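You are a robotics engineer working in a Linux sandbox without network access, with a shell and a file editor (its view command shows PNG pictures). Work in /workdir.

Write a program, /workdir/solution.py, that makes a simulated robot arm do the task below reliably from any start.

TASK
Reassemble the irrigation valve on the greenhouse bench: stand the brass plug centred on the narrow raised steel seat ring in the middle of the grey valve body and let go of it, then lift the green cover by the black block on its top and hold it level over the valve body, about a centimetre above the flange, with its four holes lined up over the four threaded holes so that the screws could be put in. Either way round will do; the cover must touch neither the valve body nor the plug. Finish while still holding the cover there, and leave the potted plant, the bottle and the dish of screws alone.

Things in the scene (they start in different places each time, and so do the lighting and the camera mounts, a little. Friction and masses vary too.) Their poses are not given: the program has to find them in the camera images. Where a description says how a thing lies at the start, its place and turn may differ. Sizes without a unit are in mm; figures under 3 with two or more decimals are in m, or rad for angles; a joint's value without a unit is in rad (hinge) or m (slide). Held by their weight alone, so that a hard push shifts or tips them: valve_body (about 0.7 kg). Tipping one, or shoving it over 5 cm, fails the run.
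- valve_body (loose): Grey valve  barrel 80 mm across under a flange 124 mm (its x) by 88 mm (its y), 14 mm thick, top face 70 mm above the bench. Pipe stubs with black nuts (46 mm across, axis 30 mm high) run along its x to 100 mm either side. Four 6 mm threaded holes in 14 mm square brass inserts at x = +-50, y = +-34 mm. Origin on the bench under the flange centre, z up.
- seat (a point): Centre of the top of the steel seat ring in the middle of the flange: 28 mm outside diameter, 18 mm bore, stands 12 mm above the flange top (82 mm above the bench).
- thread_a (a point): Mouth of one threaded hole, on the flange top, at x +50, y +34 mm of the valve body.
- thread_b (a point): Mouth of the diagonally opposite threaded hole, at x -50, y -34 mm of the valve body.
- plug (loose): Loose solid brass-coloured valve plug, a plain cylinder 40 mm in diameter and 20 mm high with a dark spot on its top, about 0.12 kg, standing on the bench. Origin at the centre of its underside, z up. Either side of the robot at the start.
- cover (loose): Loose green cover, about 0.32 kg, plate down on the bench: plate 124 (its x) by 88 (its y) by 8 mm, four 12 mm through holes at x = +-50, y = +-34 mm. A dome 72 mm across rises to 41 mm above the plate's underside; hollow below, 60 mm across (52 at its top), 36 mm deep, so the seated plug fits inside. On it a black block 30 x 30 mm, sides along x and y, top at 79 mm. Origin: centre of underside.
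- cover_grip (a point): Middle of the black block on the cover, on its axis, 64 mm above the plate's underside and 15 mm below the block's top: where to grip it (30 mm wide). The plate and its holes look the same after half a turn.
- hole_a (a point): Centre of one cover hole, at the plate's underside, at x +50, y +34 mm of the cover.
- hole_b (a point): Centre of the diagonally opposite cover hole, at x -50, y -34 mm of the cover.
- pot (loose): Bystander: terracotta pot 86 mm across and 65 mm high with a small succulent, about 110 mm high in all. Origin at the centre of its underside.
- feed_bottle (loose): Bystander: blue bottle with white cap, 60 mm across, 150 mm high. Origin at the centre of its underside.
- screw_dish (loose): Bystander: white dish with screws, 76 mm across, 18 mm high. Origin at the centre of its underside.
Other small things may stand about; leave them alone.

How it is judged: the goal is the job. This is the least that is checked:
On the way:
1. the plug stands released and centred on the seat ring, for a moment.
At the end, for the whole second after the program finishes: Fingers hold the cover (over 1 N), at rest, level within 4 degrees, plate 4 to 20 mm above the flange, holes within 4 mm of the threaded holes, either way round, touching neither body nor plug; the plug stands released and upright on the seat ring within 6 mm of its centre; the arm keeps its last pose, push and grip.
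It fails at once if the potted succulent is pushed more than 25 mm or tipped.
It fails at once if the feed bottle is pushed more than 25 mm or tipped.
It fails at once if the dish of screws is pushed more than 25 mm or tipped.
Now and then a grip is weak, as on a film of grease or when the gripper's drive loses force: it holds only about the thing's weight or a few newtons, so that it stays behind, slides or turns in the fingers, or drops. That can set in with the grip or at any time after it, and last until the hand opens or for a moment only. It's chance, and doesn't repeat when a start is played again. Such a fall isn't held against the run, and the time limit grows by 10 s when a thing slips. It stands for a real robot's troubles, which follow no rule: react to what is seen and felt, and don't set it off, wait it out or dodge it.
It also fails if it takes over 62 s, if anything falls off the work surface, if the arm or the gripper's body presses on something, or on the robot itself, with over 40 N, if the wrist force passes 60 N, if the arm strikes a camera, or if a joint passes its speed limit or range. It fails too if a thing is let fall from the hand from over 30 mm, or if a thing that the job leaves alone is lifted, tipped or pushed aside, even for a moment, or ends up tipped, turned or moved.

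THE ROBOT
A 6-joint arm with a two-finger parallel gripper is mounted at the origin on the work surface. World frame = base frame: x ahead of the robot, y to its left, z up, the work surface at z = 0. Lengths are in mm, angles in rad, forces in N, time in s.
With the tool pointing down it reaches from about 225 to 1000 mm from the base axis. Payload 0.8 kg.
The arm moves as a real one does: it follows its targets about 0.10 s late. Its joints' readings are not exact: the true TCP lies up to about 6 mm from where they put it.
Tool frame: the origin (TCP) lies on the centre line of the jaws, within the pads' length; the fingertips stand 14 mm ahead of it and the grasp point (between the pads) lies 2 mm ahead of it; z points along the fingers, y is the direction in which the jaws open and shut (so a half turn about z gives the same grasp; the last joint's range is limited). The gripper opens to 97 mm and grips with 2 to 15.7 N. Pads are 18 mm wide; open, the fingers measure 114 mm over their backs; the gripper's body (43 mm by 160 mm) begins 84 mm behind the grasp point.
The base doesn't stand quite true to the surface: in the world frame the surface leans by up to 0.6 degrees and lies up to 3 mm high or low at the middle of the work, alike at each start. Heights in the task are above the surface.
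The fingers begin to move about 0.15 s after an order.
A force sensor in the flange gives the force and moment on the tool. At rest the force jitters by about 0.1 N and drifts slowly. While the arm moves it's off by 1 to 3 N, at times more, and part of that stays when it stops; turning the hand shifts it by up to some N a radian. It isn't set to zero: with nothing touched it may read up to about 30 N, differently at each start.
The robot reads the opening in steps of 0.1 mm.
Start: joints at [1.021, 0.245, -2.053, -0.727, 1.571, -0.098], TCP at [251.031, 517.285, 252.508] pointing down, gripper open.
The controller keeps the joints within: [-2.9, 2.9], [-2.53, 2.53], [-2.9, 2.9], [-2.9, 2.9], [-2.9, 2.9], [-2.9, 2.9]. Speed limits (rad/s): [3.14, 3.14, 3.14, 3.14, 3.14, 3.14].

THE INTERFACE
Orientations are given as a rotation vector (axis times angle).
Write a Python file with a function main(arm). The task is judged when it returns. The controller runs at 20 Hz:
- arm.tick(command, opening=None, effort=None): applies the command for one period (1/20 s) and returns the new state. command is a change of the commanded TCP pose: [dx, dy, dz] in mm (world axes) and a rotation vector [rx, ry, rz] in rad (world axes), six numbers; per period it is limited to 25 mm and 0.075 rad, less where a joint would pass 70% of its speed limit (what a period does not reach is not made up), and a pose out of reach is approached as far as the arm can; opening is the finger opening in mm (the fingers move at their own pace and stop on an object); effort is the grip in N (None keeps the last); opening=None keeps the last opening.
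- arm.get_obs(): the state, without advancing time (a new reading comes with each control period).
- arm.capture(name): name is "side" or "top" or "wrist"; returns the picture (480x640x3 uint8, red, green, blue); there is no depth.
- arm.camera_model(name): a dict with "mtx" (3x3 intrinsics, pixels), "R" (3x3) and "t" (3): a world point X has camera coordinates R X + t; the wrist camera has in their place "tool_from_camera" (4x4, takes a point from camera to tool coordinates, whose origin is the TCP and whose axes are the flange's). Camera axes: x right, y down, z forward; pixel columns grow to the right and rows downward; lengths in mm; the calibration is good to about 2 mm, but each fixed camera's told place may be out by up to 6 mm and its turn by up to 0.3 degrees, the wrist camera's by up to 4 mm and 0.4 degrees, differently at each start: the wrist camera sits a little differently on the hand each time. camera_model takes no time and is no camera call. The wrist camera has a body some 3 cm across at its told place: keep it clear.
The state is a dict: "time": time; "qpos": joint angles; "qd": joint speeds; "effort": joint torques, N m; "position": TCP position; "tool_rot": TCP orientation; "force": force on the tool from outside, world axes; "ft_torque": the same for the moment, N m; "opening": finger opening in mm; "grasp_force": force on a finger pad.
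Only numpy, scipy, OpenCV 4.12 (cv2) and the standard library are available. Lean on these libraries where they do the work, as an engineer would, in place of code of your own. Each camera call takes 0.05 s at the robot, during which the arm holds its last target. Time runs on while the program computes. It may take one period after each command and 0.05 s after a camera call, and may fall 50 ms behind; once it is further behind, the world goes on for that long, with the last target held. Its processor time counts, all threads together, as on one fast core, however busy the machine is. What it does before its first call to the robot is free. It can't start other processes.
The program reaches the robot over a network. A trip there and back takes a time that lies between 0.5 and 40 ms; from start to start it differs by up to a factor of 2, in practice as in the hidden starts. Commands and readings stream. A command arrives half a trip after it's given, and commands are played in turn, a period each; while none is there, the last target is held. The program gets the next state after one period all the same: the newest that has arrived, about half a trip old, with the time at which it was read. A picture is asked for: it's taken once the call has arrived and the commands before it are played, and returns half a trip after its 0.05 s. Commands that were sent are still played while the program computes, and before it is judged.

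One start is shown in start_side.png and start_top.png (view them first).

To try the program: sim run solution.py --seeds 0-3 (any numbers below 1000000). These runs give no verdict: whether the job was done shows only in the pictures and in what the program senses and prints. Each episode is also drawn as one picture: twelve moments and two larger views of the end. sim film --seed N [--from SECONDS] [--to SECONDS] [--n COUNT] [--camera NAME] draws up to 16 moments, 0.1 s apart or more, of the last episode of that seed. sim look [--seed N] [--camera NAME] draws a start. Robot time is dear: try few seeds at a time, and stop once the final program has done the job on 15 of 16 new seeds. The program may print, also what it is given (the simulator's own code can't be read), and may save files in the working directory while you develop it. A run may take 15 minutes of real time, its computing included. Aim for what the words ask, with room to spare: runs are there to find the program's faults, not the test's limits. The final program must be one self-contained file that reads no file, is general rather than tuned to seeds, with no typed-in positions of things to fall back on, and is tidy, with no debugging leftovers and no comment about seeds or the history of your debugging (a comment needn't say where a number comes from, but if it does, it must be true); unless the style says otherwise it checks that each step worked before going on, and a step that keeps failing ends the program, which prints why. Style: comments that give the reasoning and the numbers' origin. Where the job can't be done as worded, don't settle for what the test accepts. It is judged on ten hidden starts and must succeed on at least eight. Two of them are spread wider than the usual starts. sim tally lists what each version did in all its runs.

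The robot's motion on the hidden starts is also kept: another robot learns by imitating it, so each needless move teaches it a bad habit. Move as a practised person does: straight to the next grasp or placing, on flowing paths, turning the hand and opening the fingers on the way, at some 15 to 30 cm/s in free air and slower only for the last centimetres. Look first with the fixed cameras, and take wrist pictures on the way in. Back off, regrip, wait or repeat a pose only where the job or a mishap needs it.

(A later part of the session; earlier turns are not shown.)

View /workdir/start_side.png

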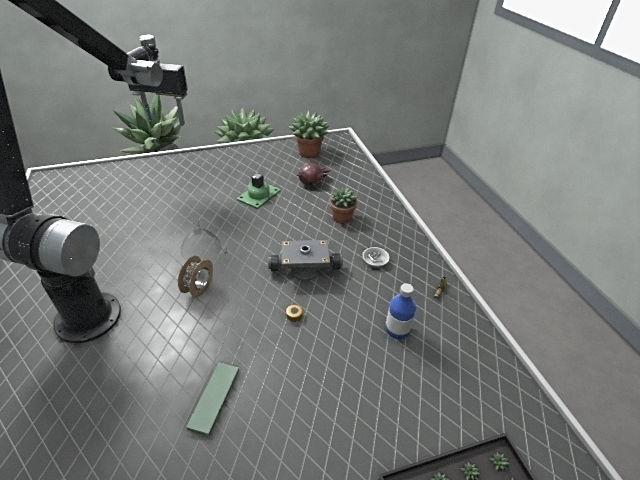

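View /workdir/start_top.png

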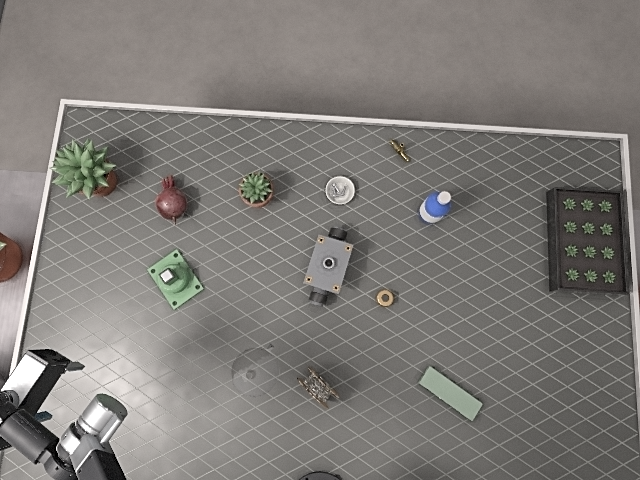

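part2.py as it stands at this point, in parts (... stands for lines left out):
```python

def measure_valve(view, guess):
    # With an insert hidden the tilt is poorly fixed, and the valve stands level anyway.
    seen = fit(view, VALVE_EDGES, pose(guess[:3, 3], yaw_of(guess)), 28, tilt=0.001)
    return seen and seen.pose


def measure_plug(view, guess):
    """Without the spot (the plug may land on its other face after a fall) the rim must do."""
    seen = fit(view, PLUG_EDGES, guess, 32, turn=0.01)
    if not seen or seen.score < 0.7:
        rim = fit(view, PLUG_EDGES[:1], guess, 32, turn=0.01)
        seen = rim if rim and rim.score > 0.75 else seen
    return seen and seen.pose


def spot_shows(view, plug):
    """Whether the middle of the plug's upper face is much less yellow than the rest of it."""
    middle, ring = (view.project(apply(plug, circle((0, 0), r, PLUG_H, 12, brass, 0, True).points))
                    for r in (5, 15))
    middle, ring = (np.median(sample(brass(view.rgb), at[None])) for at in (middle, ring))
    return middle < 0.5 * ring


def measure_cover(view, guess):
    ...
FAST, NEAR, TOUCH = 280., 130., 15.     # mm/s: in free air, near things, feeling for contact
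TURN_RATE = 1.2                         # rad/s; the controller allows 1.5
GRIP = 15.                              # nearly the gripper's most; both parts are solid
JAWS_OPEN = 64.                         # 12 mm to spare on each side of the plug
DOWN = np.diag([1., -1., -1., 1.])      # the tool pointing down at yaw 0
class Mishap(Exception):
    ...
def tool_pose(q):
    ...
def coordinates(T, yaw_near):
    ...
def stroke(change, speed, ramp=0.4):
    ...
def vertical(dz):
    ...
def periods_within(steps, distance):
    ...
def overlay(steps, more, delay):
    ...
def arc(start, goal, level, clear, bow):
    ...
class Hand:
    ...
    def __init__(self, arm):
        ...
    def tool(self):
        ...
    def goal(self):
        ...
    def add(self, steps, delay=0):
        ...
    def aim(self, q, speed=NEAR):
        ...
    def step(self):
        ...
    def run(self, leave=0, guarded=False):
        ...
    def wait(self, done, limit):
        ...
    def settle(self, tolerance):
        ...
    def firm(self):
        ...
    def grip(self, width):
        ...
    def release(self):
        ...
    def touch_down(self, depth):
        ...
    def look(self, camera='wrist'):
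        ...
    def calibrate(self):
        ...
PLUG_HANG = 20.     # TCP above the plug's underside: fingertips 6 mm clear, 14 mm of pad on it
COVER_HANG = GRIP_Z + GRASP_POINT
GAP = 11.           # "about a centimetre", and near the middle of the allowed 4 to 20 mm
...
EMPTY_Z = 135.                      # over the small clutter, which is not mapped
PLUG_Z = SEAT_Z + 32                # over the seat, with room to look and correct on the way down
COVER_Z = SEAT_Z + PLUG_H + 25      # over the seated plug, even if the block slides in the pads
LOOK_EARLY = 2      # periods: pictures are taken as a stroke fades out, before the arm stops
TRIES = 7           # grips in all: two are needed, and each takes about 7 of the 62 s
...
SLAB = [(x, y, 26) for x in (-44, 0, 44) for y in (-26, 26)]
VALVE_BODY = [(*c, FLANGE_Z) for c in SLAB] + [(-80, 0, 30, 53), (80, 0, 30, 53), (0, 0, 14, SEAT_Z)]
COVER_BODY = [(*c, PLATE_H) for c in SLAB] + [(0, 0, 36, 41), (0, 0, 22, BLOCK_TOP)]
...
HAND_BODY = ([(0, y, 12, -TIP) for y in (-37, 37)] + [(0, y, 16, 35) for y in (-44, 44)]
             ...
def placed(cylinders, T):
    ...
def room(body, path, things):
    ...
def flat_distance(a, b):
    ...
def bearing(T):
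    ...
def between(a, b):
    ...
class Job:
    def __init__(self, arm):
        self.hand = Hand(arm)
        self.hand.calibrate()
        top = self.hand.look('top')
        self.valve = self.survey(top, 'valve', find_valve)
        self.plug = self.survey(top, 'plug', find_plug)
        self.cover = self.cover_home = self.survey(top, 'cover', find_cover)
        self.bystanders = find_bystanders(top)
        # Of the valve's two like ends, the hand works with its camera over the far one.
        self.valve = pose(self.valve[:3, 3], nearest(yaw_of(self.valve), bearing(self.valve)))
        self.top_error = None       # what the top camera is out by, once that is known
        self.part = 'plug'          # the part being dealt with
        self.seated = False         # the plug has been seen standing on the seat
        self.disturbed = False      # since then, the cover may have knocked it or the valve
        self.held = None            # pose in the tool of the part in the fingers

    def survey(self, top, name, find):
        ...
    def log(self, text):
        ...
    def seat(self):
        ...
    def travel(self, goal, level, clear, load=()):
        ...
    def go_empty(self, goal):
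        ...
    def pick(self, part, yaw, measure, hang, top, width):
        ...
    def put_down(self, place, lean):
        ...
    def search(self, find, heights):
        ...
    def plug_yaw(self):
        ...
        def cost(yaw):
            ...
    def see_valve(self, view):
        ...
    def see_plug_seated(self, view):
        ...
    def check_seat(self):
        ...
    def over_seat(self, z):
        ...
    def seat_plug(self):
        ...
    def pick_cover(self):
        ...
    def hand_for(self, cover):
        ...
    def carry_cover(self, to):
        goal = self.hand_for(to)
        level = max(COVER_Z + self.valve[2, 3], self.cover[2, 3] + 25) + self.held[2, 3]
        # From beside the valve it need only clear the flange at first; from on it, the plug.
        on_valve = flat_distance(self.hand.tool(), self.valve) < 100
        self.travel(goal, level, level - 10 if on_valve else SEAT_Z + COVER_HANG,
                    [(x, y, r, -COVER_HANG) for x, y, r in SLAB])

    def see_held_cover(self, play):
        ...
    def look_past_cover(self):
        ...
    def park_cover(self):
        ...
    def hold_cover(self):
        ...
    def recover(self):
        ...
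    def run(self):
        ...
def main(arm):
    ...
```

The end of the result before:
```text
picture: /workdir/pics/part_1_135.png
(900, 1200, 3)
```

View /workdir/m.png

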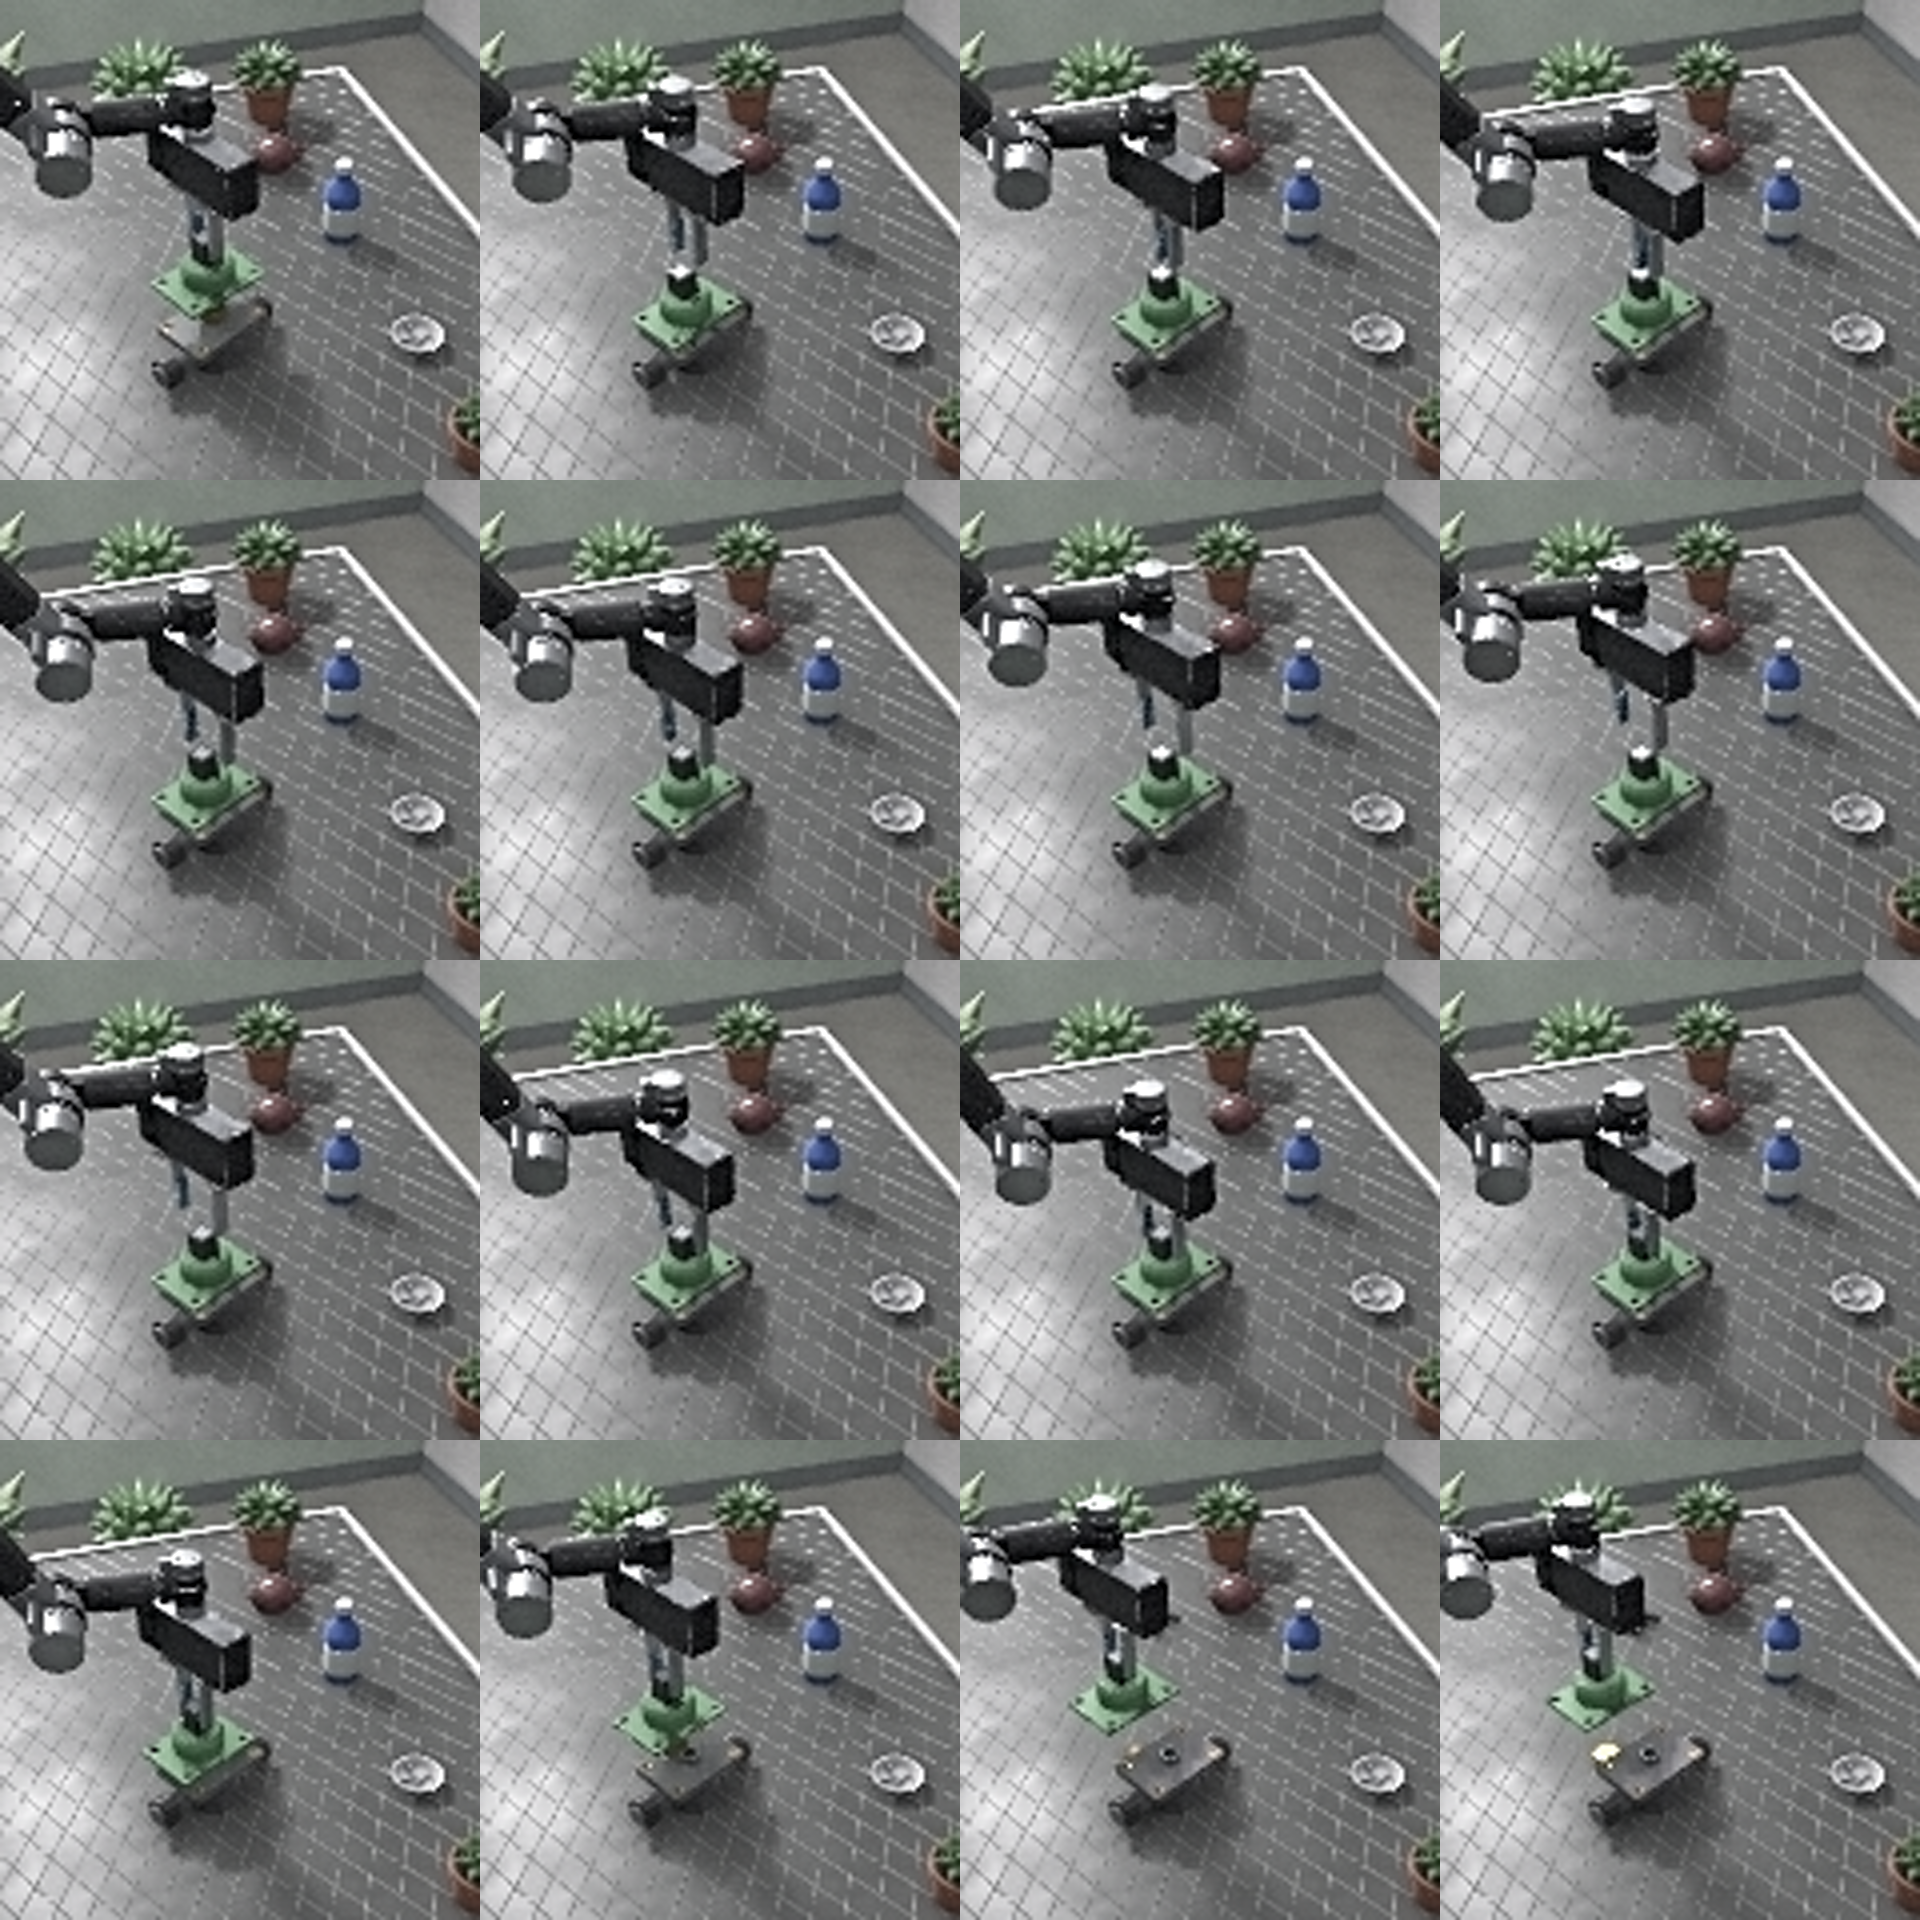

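```bash
cd /workdir; python3 - <<'E'
s=open('part2.py').read()
def rep(a,b):
    global s
    assert s.count(a)==1,a
    s=s.replace(a,b)
a=s.index('def measure_plug');b=s.index('def spot_shows')
s=s[:a]+'''def measure_plug(view, guess):
    """A plug that has fallen may lean, or show its plain face: then the rim must do."""
    seen = fit(view, PLUG_EDGES, guess, 32, turn=0.01)
    if not seen or seen.score < 0.7:
        others = (fit(view, PLUG_EDGES, guess, 32, tilt=0.2, turn=0.01),
                  fit(view, PLUG_EDGES[:1], guess, 32, turn=0.01))
        seen = best_of([seen] + [other for other in others if other and other.score > 0.7])
    # A circle does not tell which way it leans, so only the centre of the top is kept.
    return seen and pose(apply(seen.pose, PLUG_H * UP) - PLUG_H * UP)


'''+s[b:]
rep('''        level = max(COVER_Z + self.valve[2, 3], self.cover[2, 3] + 25) + self.held[2, 3]
        # From beside the valve it need only clear the flange at first; from on it, the plug.
        on_valve = flat_distance(self.hand.tool(), self.valve) < 100
''','''        level = max(COVER_Z + self.valve[2, 3], self.cover[2, 3] + 25) + self.held[2, 3]
        # From beside the valve it need only clear the flange at first; from on it, the plug.
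        on_valve = flat_distance(self.hand.tool(), self.valve) < 100
        rise = level - 15 - self.hand.goal()[2]
        if on_valve and rise > 0:
            self.hand.add(stroke(vertical(rise), 0.4 * NEAR, 0.2))      # gently: the plug is inside
''')
rep('''        self.hand.calibrate()
        top = self.hand.look('top')
''','''        top = self.hand.look('top')
        self.hand.calibrate()
''')
rep('''        """Right''','') if False else None
open('part2.py','w').write(s)
E
cat part1.py part2.py | grep -v '#DBG' > solution.py; cat -n solution.py | sed -n '150,900p'; awk 'length>105' solution.py
```

```text
   150	
   151	
   152	def best_of(sightings):
   153	    return max(filter(None, sightings), key=lambda s: s.score, default=None)
   154	
   155	
   156	# ---- Searching a whole picture. Each search returns a Sighting, or None. ----
   157	
   158	def find_holes(view, z, face, colour):
   159	    """A part standing at z with dark holes at HOLES, in `colour`, `face` above its origin."""
   160	    rgb = view.map_at(z + face)
   161	    grey = bright(rgb)
   162	    around = cv2.morphologyEx(grey, cv2.MORPH_CLOSE, np.ones((9, 9)))   # fills a 12 mm hole
   163	    dark = blur(1 - (grey + 5) / (around + 5), 1)
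   164	    tint = purity(colour, blur(rgb, 1))
   165	    if colour is brass:
   166	        tint -= cv2.blur(tint, (21, 21))    # the inserts are small: ignore broad tints
   167	    spots, strength = view.peaks(dark * np.clip(tint / 0.05, 0, 1), 60, 0.12)
   168	    best = None
   169	    span = spots[:, None] - spots[None]
   170	    for i, j in np.argwhere(abs(np.linalg.norm(span, axis=2) - 2 * HOLES[0, 0]) < 6):
   171	        T = pose((0, 0, z), np.arctan2(span[i, j, 1], span[i, j, 0]))
   172	        T[:2, 3] = (spots[i] + spots[j]) / 2 - HOLES[0, 1] * T[:2, 1]
   173	        miss = np.linalg.norm((HOLES @ T[:2, :2].T + T[:2, 3])[:, None] - spots, axis=2)
   174	        score = strength[miss.argmin(1)] @ np.clip(1 - (miss.min(1) / 7) ** 2, 0, 1)
   175	        # Three holes are enough: the block or a finger may hide the fourth.
   176	        if (miss.min(1) < 6).sum() >= 3 and score > (best.score if best else 0.8):
   177	            best = Sighting(score, T)
   178	    return best
   179	
   180	
   181	def find_valve(view, z=0.):
   182	    return find_holes(view, z, FLANGE_Z, brass)
   183	
   184	
   185	def find_cover(view, z=0.):
   186	    return find_holes(view, z, PLATE_H, green)
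   187	
   188	
   189	def find_plug(view, z=0.):
   190	    """A brass ring of the size of the plug's top, with nothing brass around it."""
   191	    rgb = view.map_at(z + PLUG_H)
   192	    radius = np.hypot(*np.mgrid[-15:16, -15:16]) * view.MAP_STEP
   193	    ring = blur(((radius > SPOT_R) & (radius < PLUG_R)).astype(np.float32), 1.2)
   194	    match = cv2.matchTemplate(np.maximum(brass(rgb), 0), ring, cv2.TM_CCOEFF_NORMED)
   195	    tint = cv2.filter2D(purity(brass, rgb), -1, ring / ring.sum())
   196	    spots, score = view.peaks(np.pad(match, 15) * np.clip(tint / 0.05, 0, 1), 1, 0.65)
   197	    return Sighting(score[0], pose((*spots[0], z))) if len(spots) else None
   198	
   199	
   200	def find_bystanders(view):
   201	    """The tall bystanders, as upright cylinders (x, y, radius, height)."""
   202	    radius = np.hypot(*np.mgrid[-25:26, -25:26]) * view.MAP_STEP
   203	
   204	    def share(colour, rgb, level, inner, outer):
   205	        """How much of a ring around each place has the colour."""
   206	        ring = ((radius >= inner) & (radius < outer)).astype(np.float32)
   207	        return cv2.filter2D(np.clip(purity(colour, rgb) / level, 0, 1), -1, ring / ring.sum())
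   208	
   209	    # Each is mapped at the height where most of its colour is. The bottle is a blue patch;
   210	    # a plant is green inside a terracotta rim, which tells it from the cover.
   211	    bottle = share(blue, view.map_at(90), 0.15, 0, 30)
   212	    rgb = view.map_at(70)
   213	    plant = share(green, rgb, 0.03, 0, 30) * share(red, rgb, 0.06, 34, 48)
   214	    return np.reshape([(*xy, 35, BOTTLE_H) for xy in view.peaks(bottle, 1, 0.4)[0]]
   215	                      + [(*xy, 50, POT_H) for xy in view.peaks(plant, 3, 0.15, 25)[0]], (-1, 4))
   216	
   217	
   218	# ---- Measuring a part whose pose is roughly known, by fitting its edges. ----
   219	
   220	# Points on an edge, its direction there, and the direction across it in which `colour`
   221	# rises by at least `step` a pixel.
   222	Edge = namedtuple('Edge', 'points along rising colour step')
   223	UP = np.array([0., 0., 1.])
   224	
   225	
   226	def circle(centre, radius, z, count, colour, step, inside):
   227	    angle = np.arange(count) * 2 * np.pi / count
   228	    out = np.c_[np.cos(angle), np.sin(angle), np.zeros(count)]
   229	    return Edge(np.r_[centre, z] + radius * out, np.cross(out, UP), -out if inside else out,
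   230	                colour, step)
   231	
   232	
   233	def line(start, end, rising, count, colour, step):
   234	    """A straight edge, sampled clear of its ends."""
   235	    span = np.subtract(end, start)
   236	    return Edge(start + np.linspace(0.125, 0.875, count)[:, None] * span,
   237	                np.tile(span / np.linalg.norm(span), (count, 1)), np.tile(rising, (count, 1)),
   238	                colour, step)
   239	
   240	
   241	def rectangle(centre, half, z, count, colour, step):
   242	    """The four sides of a level rectangle filled with `colour`."""
   243	    corners = np.r_[centre, z] + np.c_[np.sign(HOLES) * half, np.zeros(4)]
   244	    return [line(a, b, np.cross(UP, b - a) / np.linalg.norm(b - a), count, colour, step)
   245	            for a, b in zip(corners, np.roll(corners, -1, 0))]
   246	
   247	
   248	def pad_edges(opening):
   249	    """The outline of the two blue pads as the wrist camera sees it, in the tool frame."""
   250	    x, tip, edges = PAD_HALF, PAD_TIP, []
   251	    for side in (-1, 1):
   252	        face, back = side * (opening / 2 + PAD_DEPTH)
   253	        edges += [line((-x, face, tip), (x, face, tip), -UP, 8, blue, 1),
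   254	                  line((x, face, tip), (x, back, tip), -UP, 4, blue, 1),
   255	                  line((-x, face, tip), (-x, face, -25), (1, 0, 0), 10, blue, 1),
   256	                  line((x, back, tip), (x, back, -25), (0, -side, 0), 10, blue, 1)]
   257	    return edges
   258	
   259	
   260	VALVE_EDGES = ([side for h in HOLES for side in rectangle(h, (7, 7), FLANGE_Z, 4, brass, 3)]
   261	               + [circle(h, 3, FLANGE_Z, 12, bright, 5, False) for h in HOLES])
   262	PLUG_EDGES = [circle((0, 0), RIM_R, PLUG_H, 48, brass, 3, True),
   263	              circle((0, 0), SPOT_R, PLUG_H, 32, brass, 3, False)]
   264	# The label lies 71 mm above the plate, which makes the fit sensitive to tilt.
   265	COVER_EDGES = (rectangle((0, 0), (62, 44), PLATE_H, 16, green, 2)
   266	               + rectangle((0, 0), (LABEL_HALF, LABEL_HALF), BLOCK_TOP, 8, bright, 4))
   267	PLUG_HULL = np.vstack([circle((0, 0), PLUG_R + 1, z, 16, brass, 0, True).points for z in (0, PLUG_H)])
   268	PLATE = box((-63, 63), (-45, 45), (0, PLATE_H))
   269	BLOCK = box((-16, 16), (-16, 16), (41, BLOCK_TOP))
   270	
   271	
   272	def fit(view, edges, guess, reach, tilt=0.005, height=15., turn=0.2, screen=None):
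   273	    """The pose near `guess` at which `edges` lie on the picture's edges, scored by the
   274	    share of the visible points that do; None if too few do.
   275	
   276	    `reach` is how far off the guess may be, in pixels; `tilt`, `height` and `turn` say how
   277	    far those may be off. `screen` holds the corners, in the part's frame, of a body that hides what
   278	    lies below its top.
   279	    """
   280	    points = np.vstack([e.points for e in edges])
   281	    along = np.vstack([e.along for e in edges])
   282	    rising = np.vstack([e.rising for e in edges])
   283	    kind = np.concatenate([[k] * len(e.points) for k, e in enumerate(edges)])
   284	    step = np.array([e.step for e in edges], float)[kind]
   285	    colours = {c: blur(c(view.rgb), 0.8) for c in {e.colour for e in edges}}
   286	
   287	    def moved(x):
   288	        T = guess.copy()
   289	        T[:3, :3] = cv2.Rodrigues(x[3:])[0] @ guess[:3, :3]
   290	        T[:3, 3] += x[:3]
   291	        return T
   292	
   293	    def slope(at, normal):
   294	        """Rise per pixel along each point's normal, at several places per point."""
   295	        out = np.empty(at.shape[:2])
   296	        for colour, image in colours.items():
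   297	            rows = np.array([e.colour is colour for e in edges])[kind]
   298	            half = 0.5 * normal[rows, None]
   299	            out[rows] = sample(image, at[rows] + half) - sample(image, at[rows] - half)
   300	        return out / step[:, None]
   301	
   302	    def in_picture(T):
   303	        at = view.project(apply(T, points))
   304	        normal = (view.project(apply(T, points + along)) - at)[:, ::-1] * (1, -1)
   305	        normal *= np.sum(normal * (view.project(apply(T, points + rising)) - at), 1)[:, None]
   306	        return at, normal / np.linalg.norm(normal, axis=1)[:, None]
   307	
   308	    # Slide the whole outline first: single edges are too alike to be matched from far off.
   309	    at, normal = in_picture(guess)
   310	    shifts = np.mgrid[-reach:reach + 1:2, -reach:reach + 1:2].reshape(2, -1).T
   311	    shift = shifts[np.clip(slope(at[:, None] + shifts, normal), 0, 2).sum(0).argmax()]
   312	
   313	    x = np.zeros(6)
   314	    prior = np.array([50, 50, height, tilt, tilt, turn])
   315	    for width in (7, 3, 2):
   316	        at, normal = in_picture(moved(x))
   317	        at, shift = at + shift, 0
   318	        offsets = np.arange(-width, width + 0.1, 0.25)
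   319	        profile = slope(at[:, None] + offsets[:, None] * normal[:, None], normal)
   320	        top = profile.max(1)
   321	        weight = np.maximum(profile - 0.8 * top[:, None], 0) + 1e-9
   322	        found = at + normal * (weight @ offsets / weight.sum(1))[:, None]
   323	        seen = sample(view.hidden, at[None], cv2.BORDER_CONSTANT)[0] == 0
   324	        if screen is not None:
   325	            mask = np.zeros_like(view.hidden)
   326	            view.hide(mask, apply(moved(x), screen))
   327	            seen &= (sample(mask, at[None])[0] == 0) | (points[:, 2] >= screen[:, 2].max())
   328	        use = seen & (top > 1)
   329	        if use.sum() < 12:
   330	            return None
   331	
   332	        def residual(x):
   333	            miss = view.project(apply(moved(x), points[use])) - found[use]
   334	            return np.r_[np.sum(miss * normal[use], 1), 0.5 * x / prior]
   335	
   336	        result = least_squares(residual, x, loss='soft_l1', f_scale=0.5, x_scale=prior,
   337	                               ftol=1e-3, max_nfev=10)
   338	        x = result.x
   339	    agree = np.sum(abs(result.fun[:-6]) < 1.2)
   340	    share = agree / max(seen.sum(), 0.45 * len(points))
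   341	    return Sighting(share, moved(x)) if share > 0.55 else None
   342	
   343	
   344	def measure_valve(view, guess):
   345	    # With an insert hidden the tilt is poorly fixed, and the valve stands level anyway.
   346	    seen = fit(view, VALVE_EDGES, pose(guess[:3, 3], yaw_of(guess)), 28, tilt=0.001)
   347	    return seen and seen.pose
   348	
   349	
   350	def measure_plug(view, guess):
   351	    """A plug that has fallen may lean, or show its plain face: then the rim must do."""
   352	    seen = fit(view, PLUG_EDGES, guess, 32, turn=0.01)
   353	    if not seen or seen.score < 0.7:
   354	        others = (fit(view, PLUG_EDGES, guess, 32, tilt=0.2, turn=0.01),
   355	                  fit(view, PLUG_EDGES[:1], guess, 32, turn=0.01))
   356	        seen = best_of([seen] + [other for other in others if other and other.score > 0.7])
   357	    # A circle does not tell which way it leans, so only the centre of the top is kept.
   358	    return seen and pose(apply(seen.pose, PLUG_H * UP) - PLUG_H * UP)
   359	
   360	
   361	def spot_shows(view, plug):
   362	    """Whether the middle of the plug's upper face is much less yellow than the rest of it."""
   363	    middle, ring = (view.project(apply(plug, circle((0, 0), r, PLUG_H, 12, brass, 0, True).points))
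   364	                    for r in (5, 15))
   365	    middle, ring = (np.median(sample(brass(view.rgb), at[None])) for at in (middle, ring))
   366	    return middle < 0.5 * ring
   367	
   368	
   369	def measure_cover(view, guess):
   370	    """A cover that has slid, swung or fallen askew is out of one fit's reach: if the first
   371	    fit is poor, also start from guesses that lie lower and are tipped about the block."""
   372	    seen = fit(view, COVER_EDGES, guess, 28, tilt=0.1, screen=BLOCK)
   373	    for drop, tip in ((12, (0, 0)), (6, (0, 0.2)), (6, (0, -0.2)), (24, (0, 0)), (-12, (0, 0)),
   374	                      (0, (0.25, 0)), (0, (-0.25, 0)), (10, (0, 0.4)), (10, (0, -0.4))):
   375	        if seen and seen.score > 0.85:
   376	            break
   377	        other = guess @ rigid((GRIP_Z - drop) * UP, Rotation.from_rotvec((*tip, 0))) @ pose(-GRIP_Z * UP)
   378	        seen = best_of([seen, fit(view, COVER_EDGES, other, 28, tilt=0.1, screen=BLOCK)])
   379	    return seen and seen.pose
   380	
   381	
   382	# ======================================================================== the arm
   383	
   384	FAST, NEAR, TOUCH = 280., 130., 15.     # mm/s: in free air, near things, feeling for contact
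   385	TURN_RATE = 1.2                         # rad/s; the controller allows 1.5
   386	GRIP = 15.                              # nearly the gripper's most; both parts are solid
   387	JAWS_OPEN = 64.                         # 12 mm to spare on each side of the plug
   388	DOWN = np.diag([1., -1., -1., 1.])      # the tool pointing down at yaw 0
   389	
   390	
   391	class Mishap(Exception):
   392	    """A step went wrong in a way that calls for a fresh look and another try."""
   393	
   394	
   395	def tool_pose(q):
   396	    """Pose of the tool for q = (x, y, z, yaw, lean about world x, lean about world y)."""
   397	    return rigid(q[:3], Rotation.from_rotvec((q[4], q[5], 0))) @ pose((0, 0, 0), q[3]) @ DOWN
   398	
   399	
   400	def coordinates(T, yaw_near):
   401	    """The inverse of tool_pose."""
   402	    lean = Rotation.align_vectors(T[:3, 2], -UP)[0]
   403	    yaw = yaw_of(rigid((0, 0, 0), lean.inv()) @ T)
   404	    return np.r_[T[:3, 3], nearest(yaw, yaw_near, 2 * np.pi), lean.as_rotvec()[:2]]
   405	
   406	
   407	def stroke(change, speed, ramp=0.4):
   408	    """The steps, one a period, of a straight move that speeds up and slows down smoothly."""
   409	    cruise = max(np.linalg.norm(change[:3]) / speed, np.linalg.norm(change[3:]) / TURN_RATE)
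   410	    shape = np.convolve(np.ones(max(1, int(np.ceil(cruise / PERIOD)))),
   411	                        np.sin(np.linspace(0, np.pi, round(ramp / PERIOD) + 2)[1:-1]))
   412	    return np.outer(shape / shape.sum(), change)
   413	
   414	
   415	def vertical(dz):
   416	    return np.array([0, 0, dz, 0, 0, 0.])
   417	
   418	
   419	def periods_within(steps, distance):
   420	    """For how many periods a stroke stays within `distance` of where it began."""
   421	    return int(np.sum(np.linalg.norm(np.cumsum(steps[:, :3], 0), axis=1) < distance))
   422	
   423	
   424	def overlay(steps, more, delay):
   425	    """The sum of two strokes, the second starting `delay` periods after the first."""
   426	    delay = max(delay, 0)
   427	    total = np.pad(steps, ((0, max(0, delay + len(more) - len(steps))), (0, 0)))
< truncated lines 279-506 >
...with
   656	        self.seated = False         # the plug has been seen standing on the seat
   657	        self.disturbed = False      # since then, the cover may have knocked it or the valve
   658	        self.held = None            # pose in the tool of the part in the fingers
   659	
   660	    def survey(self, top, name, find):
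   661	        found = find(top) or find(self.hand.look('side'))
   662	        if not found:
   663	            raise Failure(f'neither fixed camera shows the {name}')
   664	        return found.pose
   665	
   666	    def log(self, text):
   667	        print(f"{self.hand.state['time']:5.1f} s  {text}")
   668	
   669	    def seat(self):
   670	        return self.valve @ pose(SEAT_Z * UP)
   671	
   672	    # ---- moving about ----
   673	
   674	    def travel(self, goal, level, clear, load=()):
   675	        """Queue the most direct arc to `goal` that keeps the hand and its load 20 mm from
   676	        the tall bystanders: straight, or bowed around them, or at last over them."""
   677	        start, body = self.hand.goal(), HAND_BODY + list(load)
   678	        level = max(level, goal[2])
   679	        high = max(level, BOTTLE_H + 20 - min(piece[3] for piece in body))
   680	        enough = min(20, room(body, np.array([start, goal]), self.bystanders) - 2)
   681	        options = [(level, clear, bow) for bow in (0, 25, -25, 50, -50, 80, -80)] + [(high, high - 10, 0)]
   682	        best = None
   683	        for option in options:
   684	            steps = arc(start, goal, *option)
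   685	            space = room(body, start + np.cumsum(steps, 0), self.bystanders)
   686	            if best is None or space > best[0]:
   687	                best = space, steps
   688	            if space >= enough:
   689	                break
   690	        self.hand.add(best[1], len(self.hand.queue))
   691	
   692	    def go_empty(self, goal):
   693	        """Take the open hand to `goal`, first lifting the fingers clear of a part between them."""
   694	        self.hand.opening = JAWS_OPEN
   695	        start = self.hand.goal()
   696	        near = np.linalg.norm((goal - start)[:2]) < 25
   697	        self.travel(goal, goal[2] if near else EMPTY_Z + TIP, min(start[2] + 30, 200))
   698	
   699	    def pick(self, part, yaw, measure, hang, top, width):
   700	        """Come down on a part, correct the aim by a wrist picture on the way, and grip it.
   701	        Returns the part's pose as seen."""
   702	        hand = self.hand
   703	        # The picture is taken with the fingertips 35 mm above the part, in time to correct,
   704	        # unless they already stand around it.
   705	        over = np.r_[apply(part, (top + TIP + 35) * UP), yaw, 0, 0]
   706	        away = hand.goal() - over
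   707	        if np.linalg.norm(away[:2]) > 10 or abs(away[3]) > 0.3 or away[2] > 0:
   708	            self.go_empty(over)
   709	        hand.run(LOOK_EARLY)
   710	        view = hand.look()
   711	        seen = measure(view, part)
   712	        if seen is None:
   713	            raise Mishap('the wrist camera does not show it where it was expected')
   714	        if width == BLOCK_W:
   715	            if tilt_of(seen) > 0.7:
   716	                raise Failure('the cover lies too far over to be gripped from above')
   717	            # The pads must meet the block's faces, but 3 degrees of tilt are no matter.
   718	            axis = seen if tilt_of(seen) > 0.05 else pose((0, 0, 0), yaw_of(seen))
   719	            grasp = coordinates(axis @ DOWN, yaw)
   720	        else:
   721	            if not spot_shows(view, seen):
   722	                self.log('note: the plug has landed spot down and will be seated that way up')
   723	            grasp = np.r_[0, 0, 0, yaw, 0, 0]
   724	        grasp[:3] = apply(seen, hang * UP)
   725	        hand.aim(grasp)
   726	        # The fingers start 0.15 s late and then need as long again, so no pause is due.
   727	        hand.run(2, guarded=True)
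   728	        hand.grip(width)
   729	        self.held = between(hand.tool(), seen)
   730	        return seen
   731	
   732	    def put_down(self, place, lean):
   733	        """Lower the held part onto `place`, and let go. With `lean`, the hand also turns and
   734	        leans as the part's pose in the fingers requires."""
   735	        hand, held = self.hand, self.held
   736	        q = coordinates(place @ np.linalg.inv(held), hand.q[3]) if lean else np.r_[hand.goal()[:4], 0, 0]
   737	        # Stop 3 mm short, about twice the pictures' error in height, and feel for the rest.
   738	        q[:3] += place[:3, 3] + 3 * UP - apply(tool_pose(q), held[:3, 3])
   739	        hand.aim(q, 0.7 * NEAR)
   740	        borne = hand.touch_down(14)
   741	        if not borne:
   742	            self.log('no contact was felt; the part may have slid up in a weak grip')
   743	        hand.release()
   744	
   745	    def search(self, find, heights):
   746	        """Find a part that is not where it was thought to be; it may lie on the bench or on
   747	        the valve. Look from above the spot first, then draw back out of the top camera's way."""
   748	        hand = self.hand
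   749	        hand.opening = JAWS_OPEN
   750	        hand.run()
   751	        here = hand.goal()
   752	        above = np.r_[here[:2], max(here[2], 110 if self.part == 'plug' else 160), here[3], 0, 0]
   753	        aside = np.r_[here[:2] * 290 / np.linalg.norm(here[:2]), 280, here[3], 0, 0]
   754	        for spot, cameras in ((above, ('wrist', 'top')), (aside, ('top', 'wrist', 'side'))):
   755	            self.go_empty(spot)
   756	            hand.settle(5)
   757	            for camera in cameras:
   758	                view = hand.look(camera)
   759	                found = best_of(f for f in (find(view, z) for z in heights)
   760	                                if f and (f.pose[2, 3] == 0 or flat_distance(f.pose, self.valve) < 100))
   761	                if found:
   762	                    return found.pose
   763	        raise Failure(f'the {self.part} is nowhere to be seen standing flat')
   764	
   765	    # ---- the plug ----
   766	
   767	    def plug_yaw(self):
   768	        """The plug is round, so grip it at the yaw that needs the least turning and keeps
   769	        the fingers, the gripper's body and the camera 25 mm clear of its neighbours."""
   770	        things = np.vstack([placed(VALVE_BODY, self.valve), placed(COVER_BODY, self.cover), self.bystanders])
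   771	        things = things[things[:, 3] > self.plug[2, 3] + 5]
   772	        final, now = yaw_of(self.valve), self.hand.goal()[3]
   773	
   774	        def cost(yaw):
   775	            space = room(HAND_BODY, [np.r_[self.plug[:3, 3] + PLUG_HANG * UP, yaw]], things)
   776	            return max(0, 25 - space) / 5 + (yaw - final) ** 2 + 0.3 * (yaw - now) ** 2
   777	
   778	        return min(bearing(self.plug) + np.linspace(-1.6, 1.6, 33), key=cost)
   779	
   780	    def see_valve(self, view):
   781	        valve = measure_valve(view, self.valve)
   782	        if valve is None:
   783	            # A falling part may have moved it.
   784	            found = find_valve(view)
   785	            if found:
   786	                valve = measure_valve(view, pose(found.pose[:3, 3], nearest(yaw_of(found.pose), yaw_of(self.valve))))
   787	        if valve is not None:
   788	            self.valve = valve
   789	        return valve is not None
   790	
   791	    def see_plug_seated(self, view):
   792	        """Measure the plug on the seat; says whether it is there at all."""
   793	        plug = measure_plug(view, self.seat())
   794	        self.seated = False
   795	        if plug is not None:
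   796	            self.plug = plug
   797	            off = between(self.seat(), plug)[:3, 3]
   798	            self.log(f'the plug stands {np.hypot(*off[:2]):.1f} mm from the centre of the seat')
   799	            # Well inside the 6 mm allowed; a plug that has left the 12 mm ring shows by its height.
   800	            self.seated = np.hypot(*off[:2]) < 3.5 and abs(off[2]) < 6
   801	        return plug is not None
   802	
   803	    def check_seat(self):
   804	        """With the empty hand over the valve, measure the valve and the plug on it."""
   805	        self.part, self.seated, self.disturbed = 'plug', False, False
   806	        view = self.hand.look()
   807	        if not self.see_valve(view):
   808	            self.go_empty(self.over_seat(PLUG_Z + 40))
   809	            self.hand.settle(2)
   810	            view = self.hand.look()
   811	            if not self.see_valve(view):
   812	                raise Failure('the wrist camera does not show the valve')
   813	        if not self.see_plug_seated(view):
   814	            raise Mishap('it is not on the seat')
   815	
   816	    def over_seat(self, z):
   817	        return np.r_[self.valve[:2, 3], self.valve[2, 3] + z + PLUG_HANG, yaw_of(self.valve), 0, 0]
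   818	
   819	    def seat_plug(self):
   820	        hand = self.hand
   821	        seen = self.pick(self.plug, self.plug_yaw(), measure_plug, PLUG_HANG, PLUG_H, 2 * PLUG_R)
   822	        if self.top_error is None:
   823	            # The top camera is out by much the same for the other parts.
   824	            self.top_error = pose(seen[:3, 3] - self.plug[:3, 3])
   825	            self.valve = self.top_error @ self.valve
   826	            self.cover = self.cover_home = self.top_error @ self.cover
   827	            self.bystanders[:, :2] += self.top_error[:2, 3]
   828	        self.plug = seen
   829	        over = self.over_seat(PLUG_Z - 10)
   830	        self.travel(over, over[2] + 10, max(SEAT_Z, seen[2, 3] + 10) + PLUG_HANG,
   831	                    [(0, 0, PLUG_R, -PLUG_HANG)])
   832	        hand.run(LOOK_EARLY)
   833	        # One picture gives both the plug in the fingers, where it may have slid, and the valve.
   834	        view = hand.look()
   835	        plug = measure_plug(view, view.tool @ self.held)
   836	        if plug is not None:
   837	            self.held = between(view.tool, plug)
   838	        view.hide(view.hidden, apply(view.tool @ self.held, PLUG_HULL))
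   839	        if not self.see_valve(view):
   840	            self.log('the valve is not clear in the picture; the check after placing will tell')
   841	        self.put_down(self.seat(), lean=False)
   842	        self.check_seat()
   843	
   844	    # ---- the cover ----
   845	
   846	    def pick_cover(self):
   847	        """Grip with the cover's length along the tool's x, so that the hand ends up turned as
   848	        it was when it measured the valve."""
   849	        # Either way round will do: take the nearer, unless it nears the last joint's limit.
   850	        yaw = nearest(yaw_of(self.cover), yaw_of(self.valve))
   851	        if abs(yaw - bearing(self.cover)) > 2.3:
   852	            yaw = nearest(yaw, bearing(self.cover))
   853	        if np.cos(yaw - yaw_of(self.cover)) < 0:
   854	            self.cover = self.cover @ pose((0, 0, 0), np.pi)
   855	        self.cover = self.pick(self.cover, yaw, measure_cover, COVER_HANG, BLOCK_TOP, BLOCK_W)
   856	        if self.cover[2, 3] < self.valve[2, 3] + 20:
   857	            # The arm strays by up to 9 mm in a quick lift, so first draw the cover away if it
   858	            # lies close to the valve. The cylinders already overlap their parts by up to 8 mm.
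   859	            space = room([(*c, 0) for c in SLAB], [np.r_[self.cover[:3, 3], yaw_of(self.cover)]],
   860	                         placed(VALVE_BODY, self.valve))
   861	            if space < 5:
   862	                away = (self.cover - self.valve)[:2, 3] / flat_distance(self.cover, self.valve)
   863	                self.hand.add(stroke(np.r_[(10 - space) * away, 10, 0, 0, 0], NEAR, 0.2))
   864	
   865	    def hand_for(self, cover):
   866	        """Where the hand must be to hold the cover at this pose."""
   867	        return coordinates(cover @ np.linalg.inv(self.held), bearing(cover))
   868	
   869	    def carry_cover(self, to):
   870	        goal = self.hand_for(to)
   871	        level = max(COVER_Z + self.valve[2, 3], self.cover[2, 3] + 25) + self.held[2, 3]
   872	        # From beside the valve it need only clear the flange at first; from on it, the plug.
   873	        on_valve = flat_distance(self.hand.tool(), self.valve) < 100
   874	        rise = level - 15 - self.hand.goal()[2]
   875	        if on_valve and rise > 0:
   876	            self.hand.add(stroke(vertical(rise), 0.4 * NEAR, 0.2))      # gently: the plug is inside
   877	        self.travel(goal, level, level - 10 if on_valve else SEAT_Z + COVER_HANG,
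   878	                    [(x, y, r, -COVER_HANG) for x, y, r in SLAB])
   879	
   880	    def see_held_cover(self, play):
   881	        """Measure the cover in the fingers. Returns the picture, and whether the cover has
   882	        slid by more than `play` or swung by as many degrees."""
   883	        for _ in range(2):
   884	            view = self.hand.look()
   885	            cover = measure_cover(view, view.tool @ self.held)
   886	            if cover is not None:
   887	                before, self.held = self.held, between(view.tool, cover)
   888	                swing = np.degrees(tilt_of(between(before, self.held)))
   889	                return view, max(self.held[2, 3] - before[2, 3], swing) > play
   890	            self.hand.wait(lambda: False, 0.25)     # if it is falling, the fingers will tell
   891	        raise Failure('the cover is in the fingers, but the wrist camera cannot place it')
   892	
   893	    def look_past_cover(self):
   894	        """After a knock, measure the valve and the plug anew with the cover held 100 mm to
   895	        one side, where it hides neither. Says if the plug is still seated."""
   896	        side = np.copysign(100, between(self.valve, self.hand.tool())[1, 3])
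   897	        self.carry_cover(self.valve @ pose((0, side, COVER_Z)))
   898	        self.hand.settle(2)
   899	        view, _ = self.see_held_cover(np.inf)
   900	        view.hide(view.hidden, apply(view.tool @ self.held, PLATE))
        steps = overlay(steps, fall, begin + len(sweep) - min(periods_within(sweep[::-1], 60), len(fall) - 3))
                self.queue = stroke(np.r_[self.state['position'] + 3 * UP - self.q[:3], 0, 0, 0], FAST, 0.05)
            borne = self.state['force'][2] > np.median(free) + (3 if len(self.queue) < len(creep) - 3 else 6)
        pads = fit(view, pad_edges(self.state['opening']), np.eye(4), 16, tilt=1e-4, height=3, turn=0.005)
        options = [(level, clear, bow) for bow in (0, 25, -25, 50, -50, 80, -80)] + [(high, high - 10, 0)]
        things = np.vstack([placed(VALVE_BODY, self.valve), placed(COVER_BODY, self.cover), self.bystanders])
                valve = measure_valve(view, pose(found.pose[:3, 3], nearest(yaw_of(found.pose), yaw_of(self.valve))))
```

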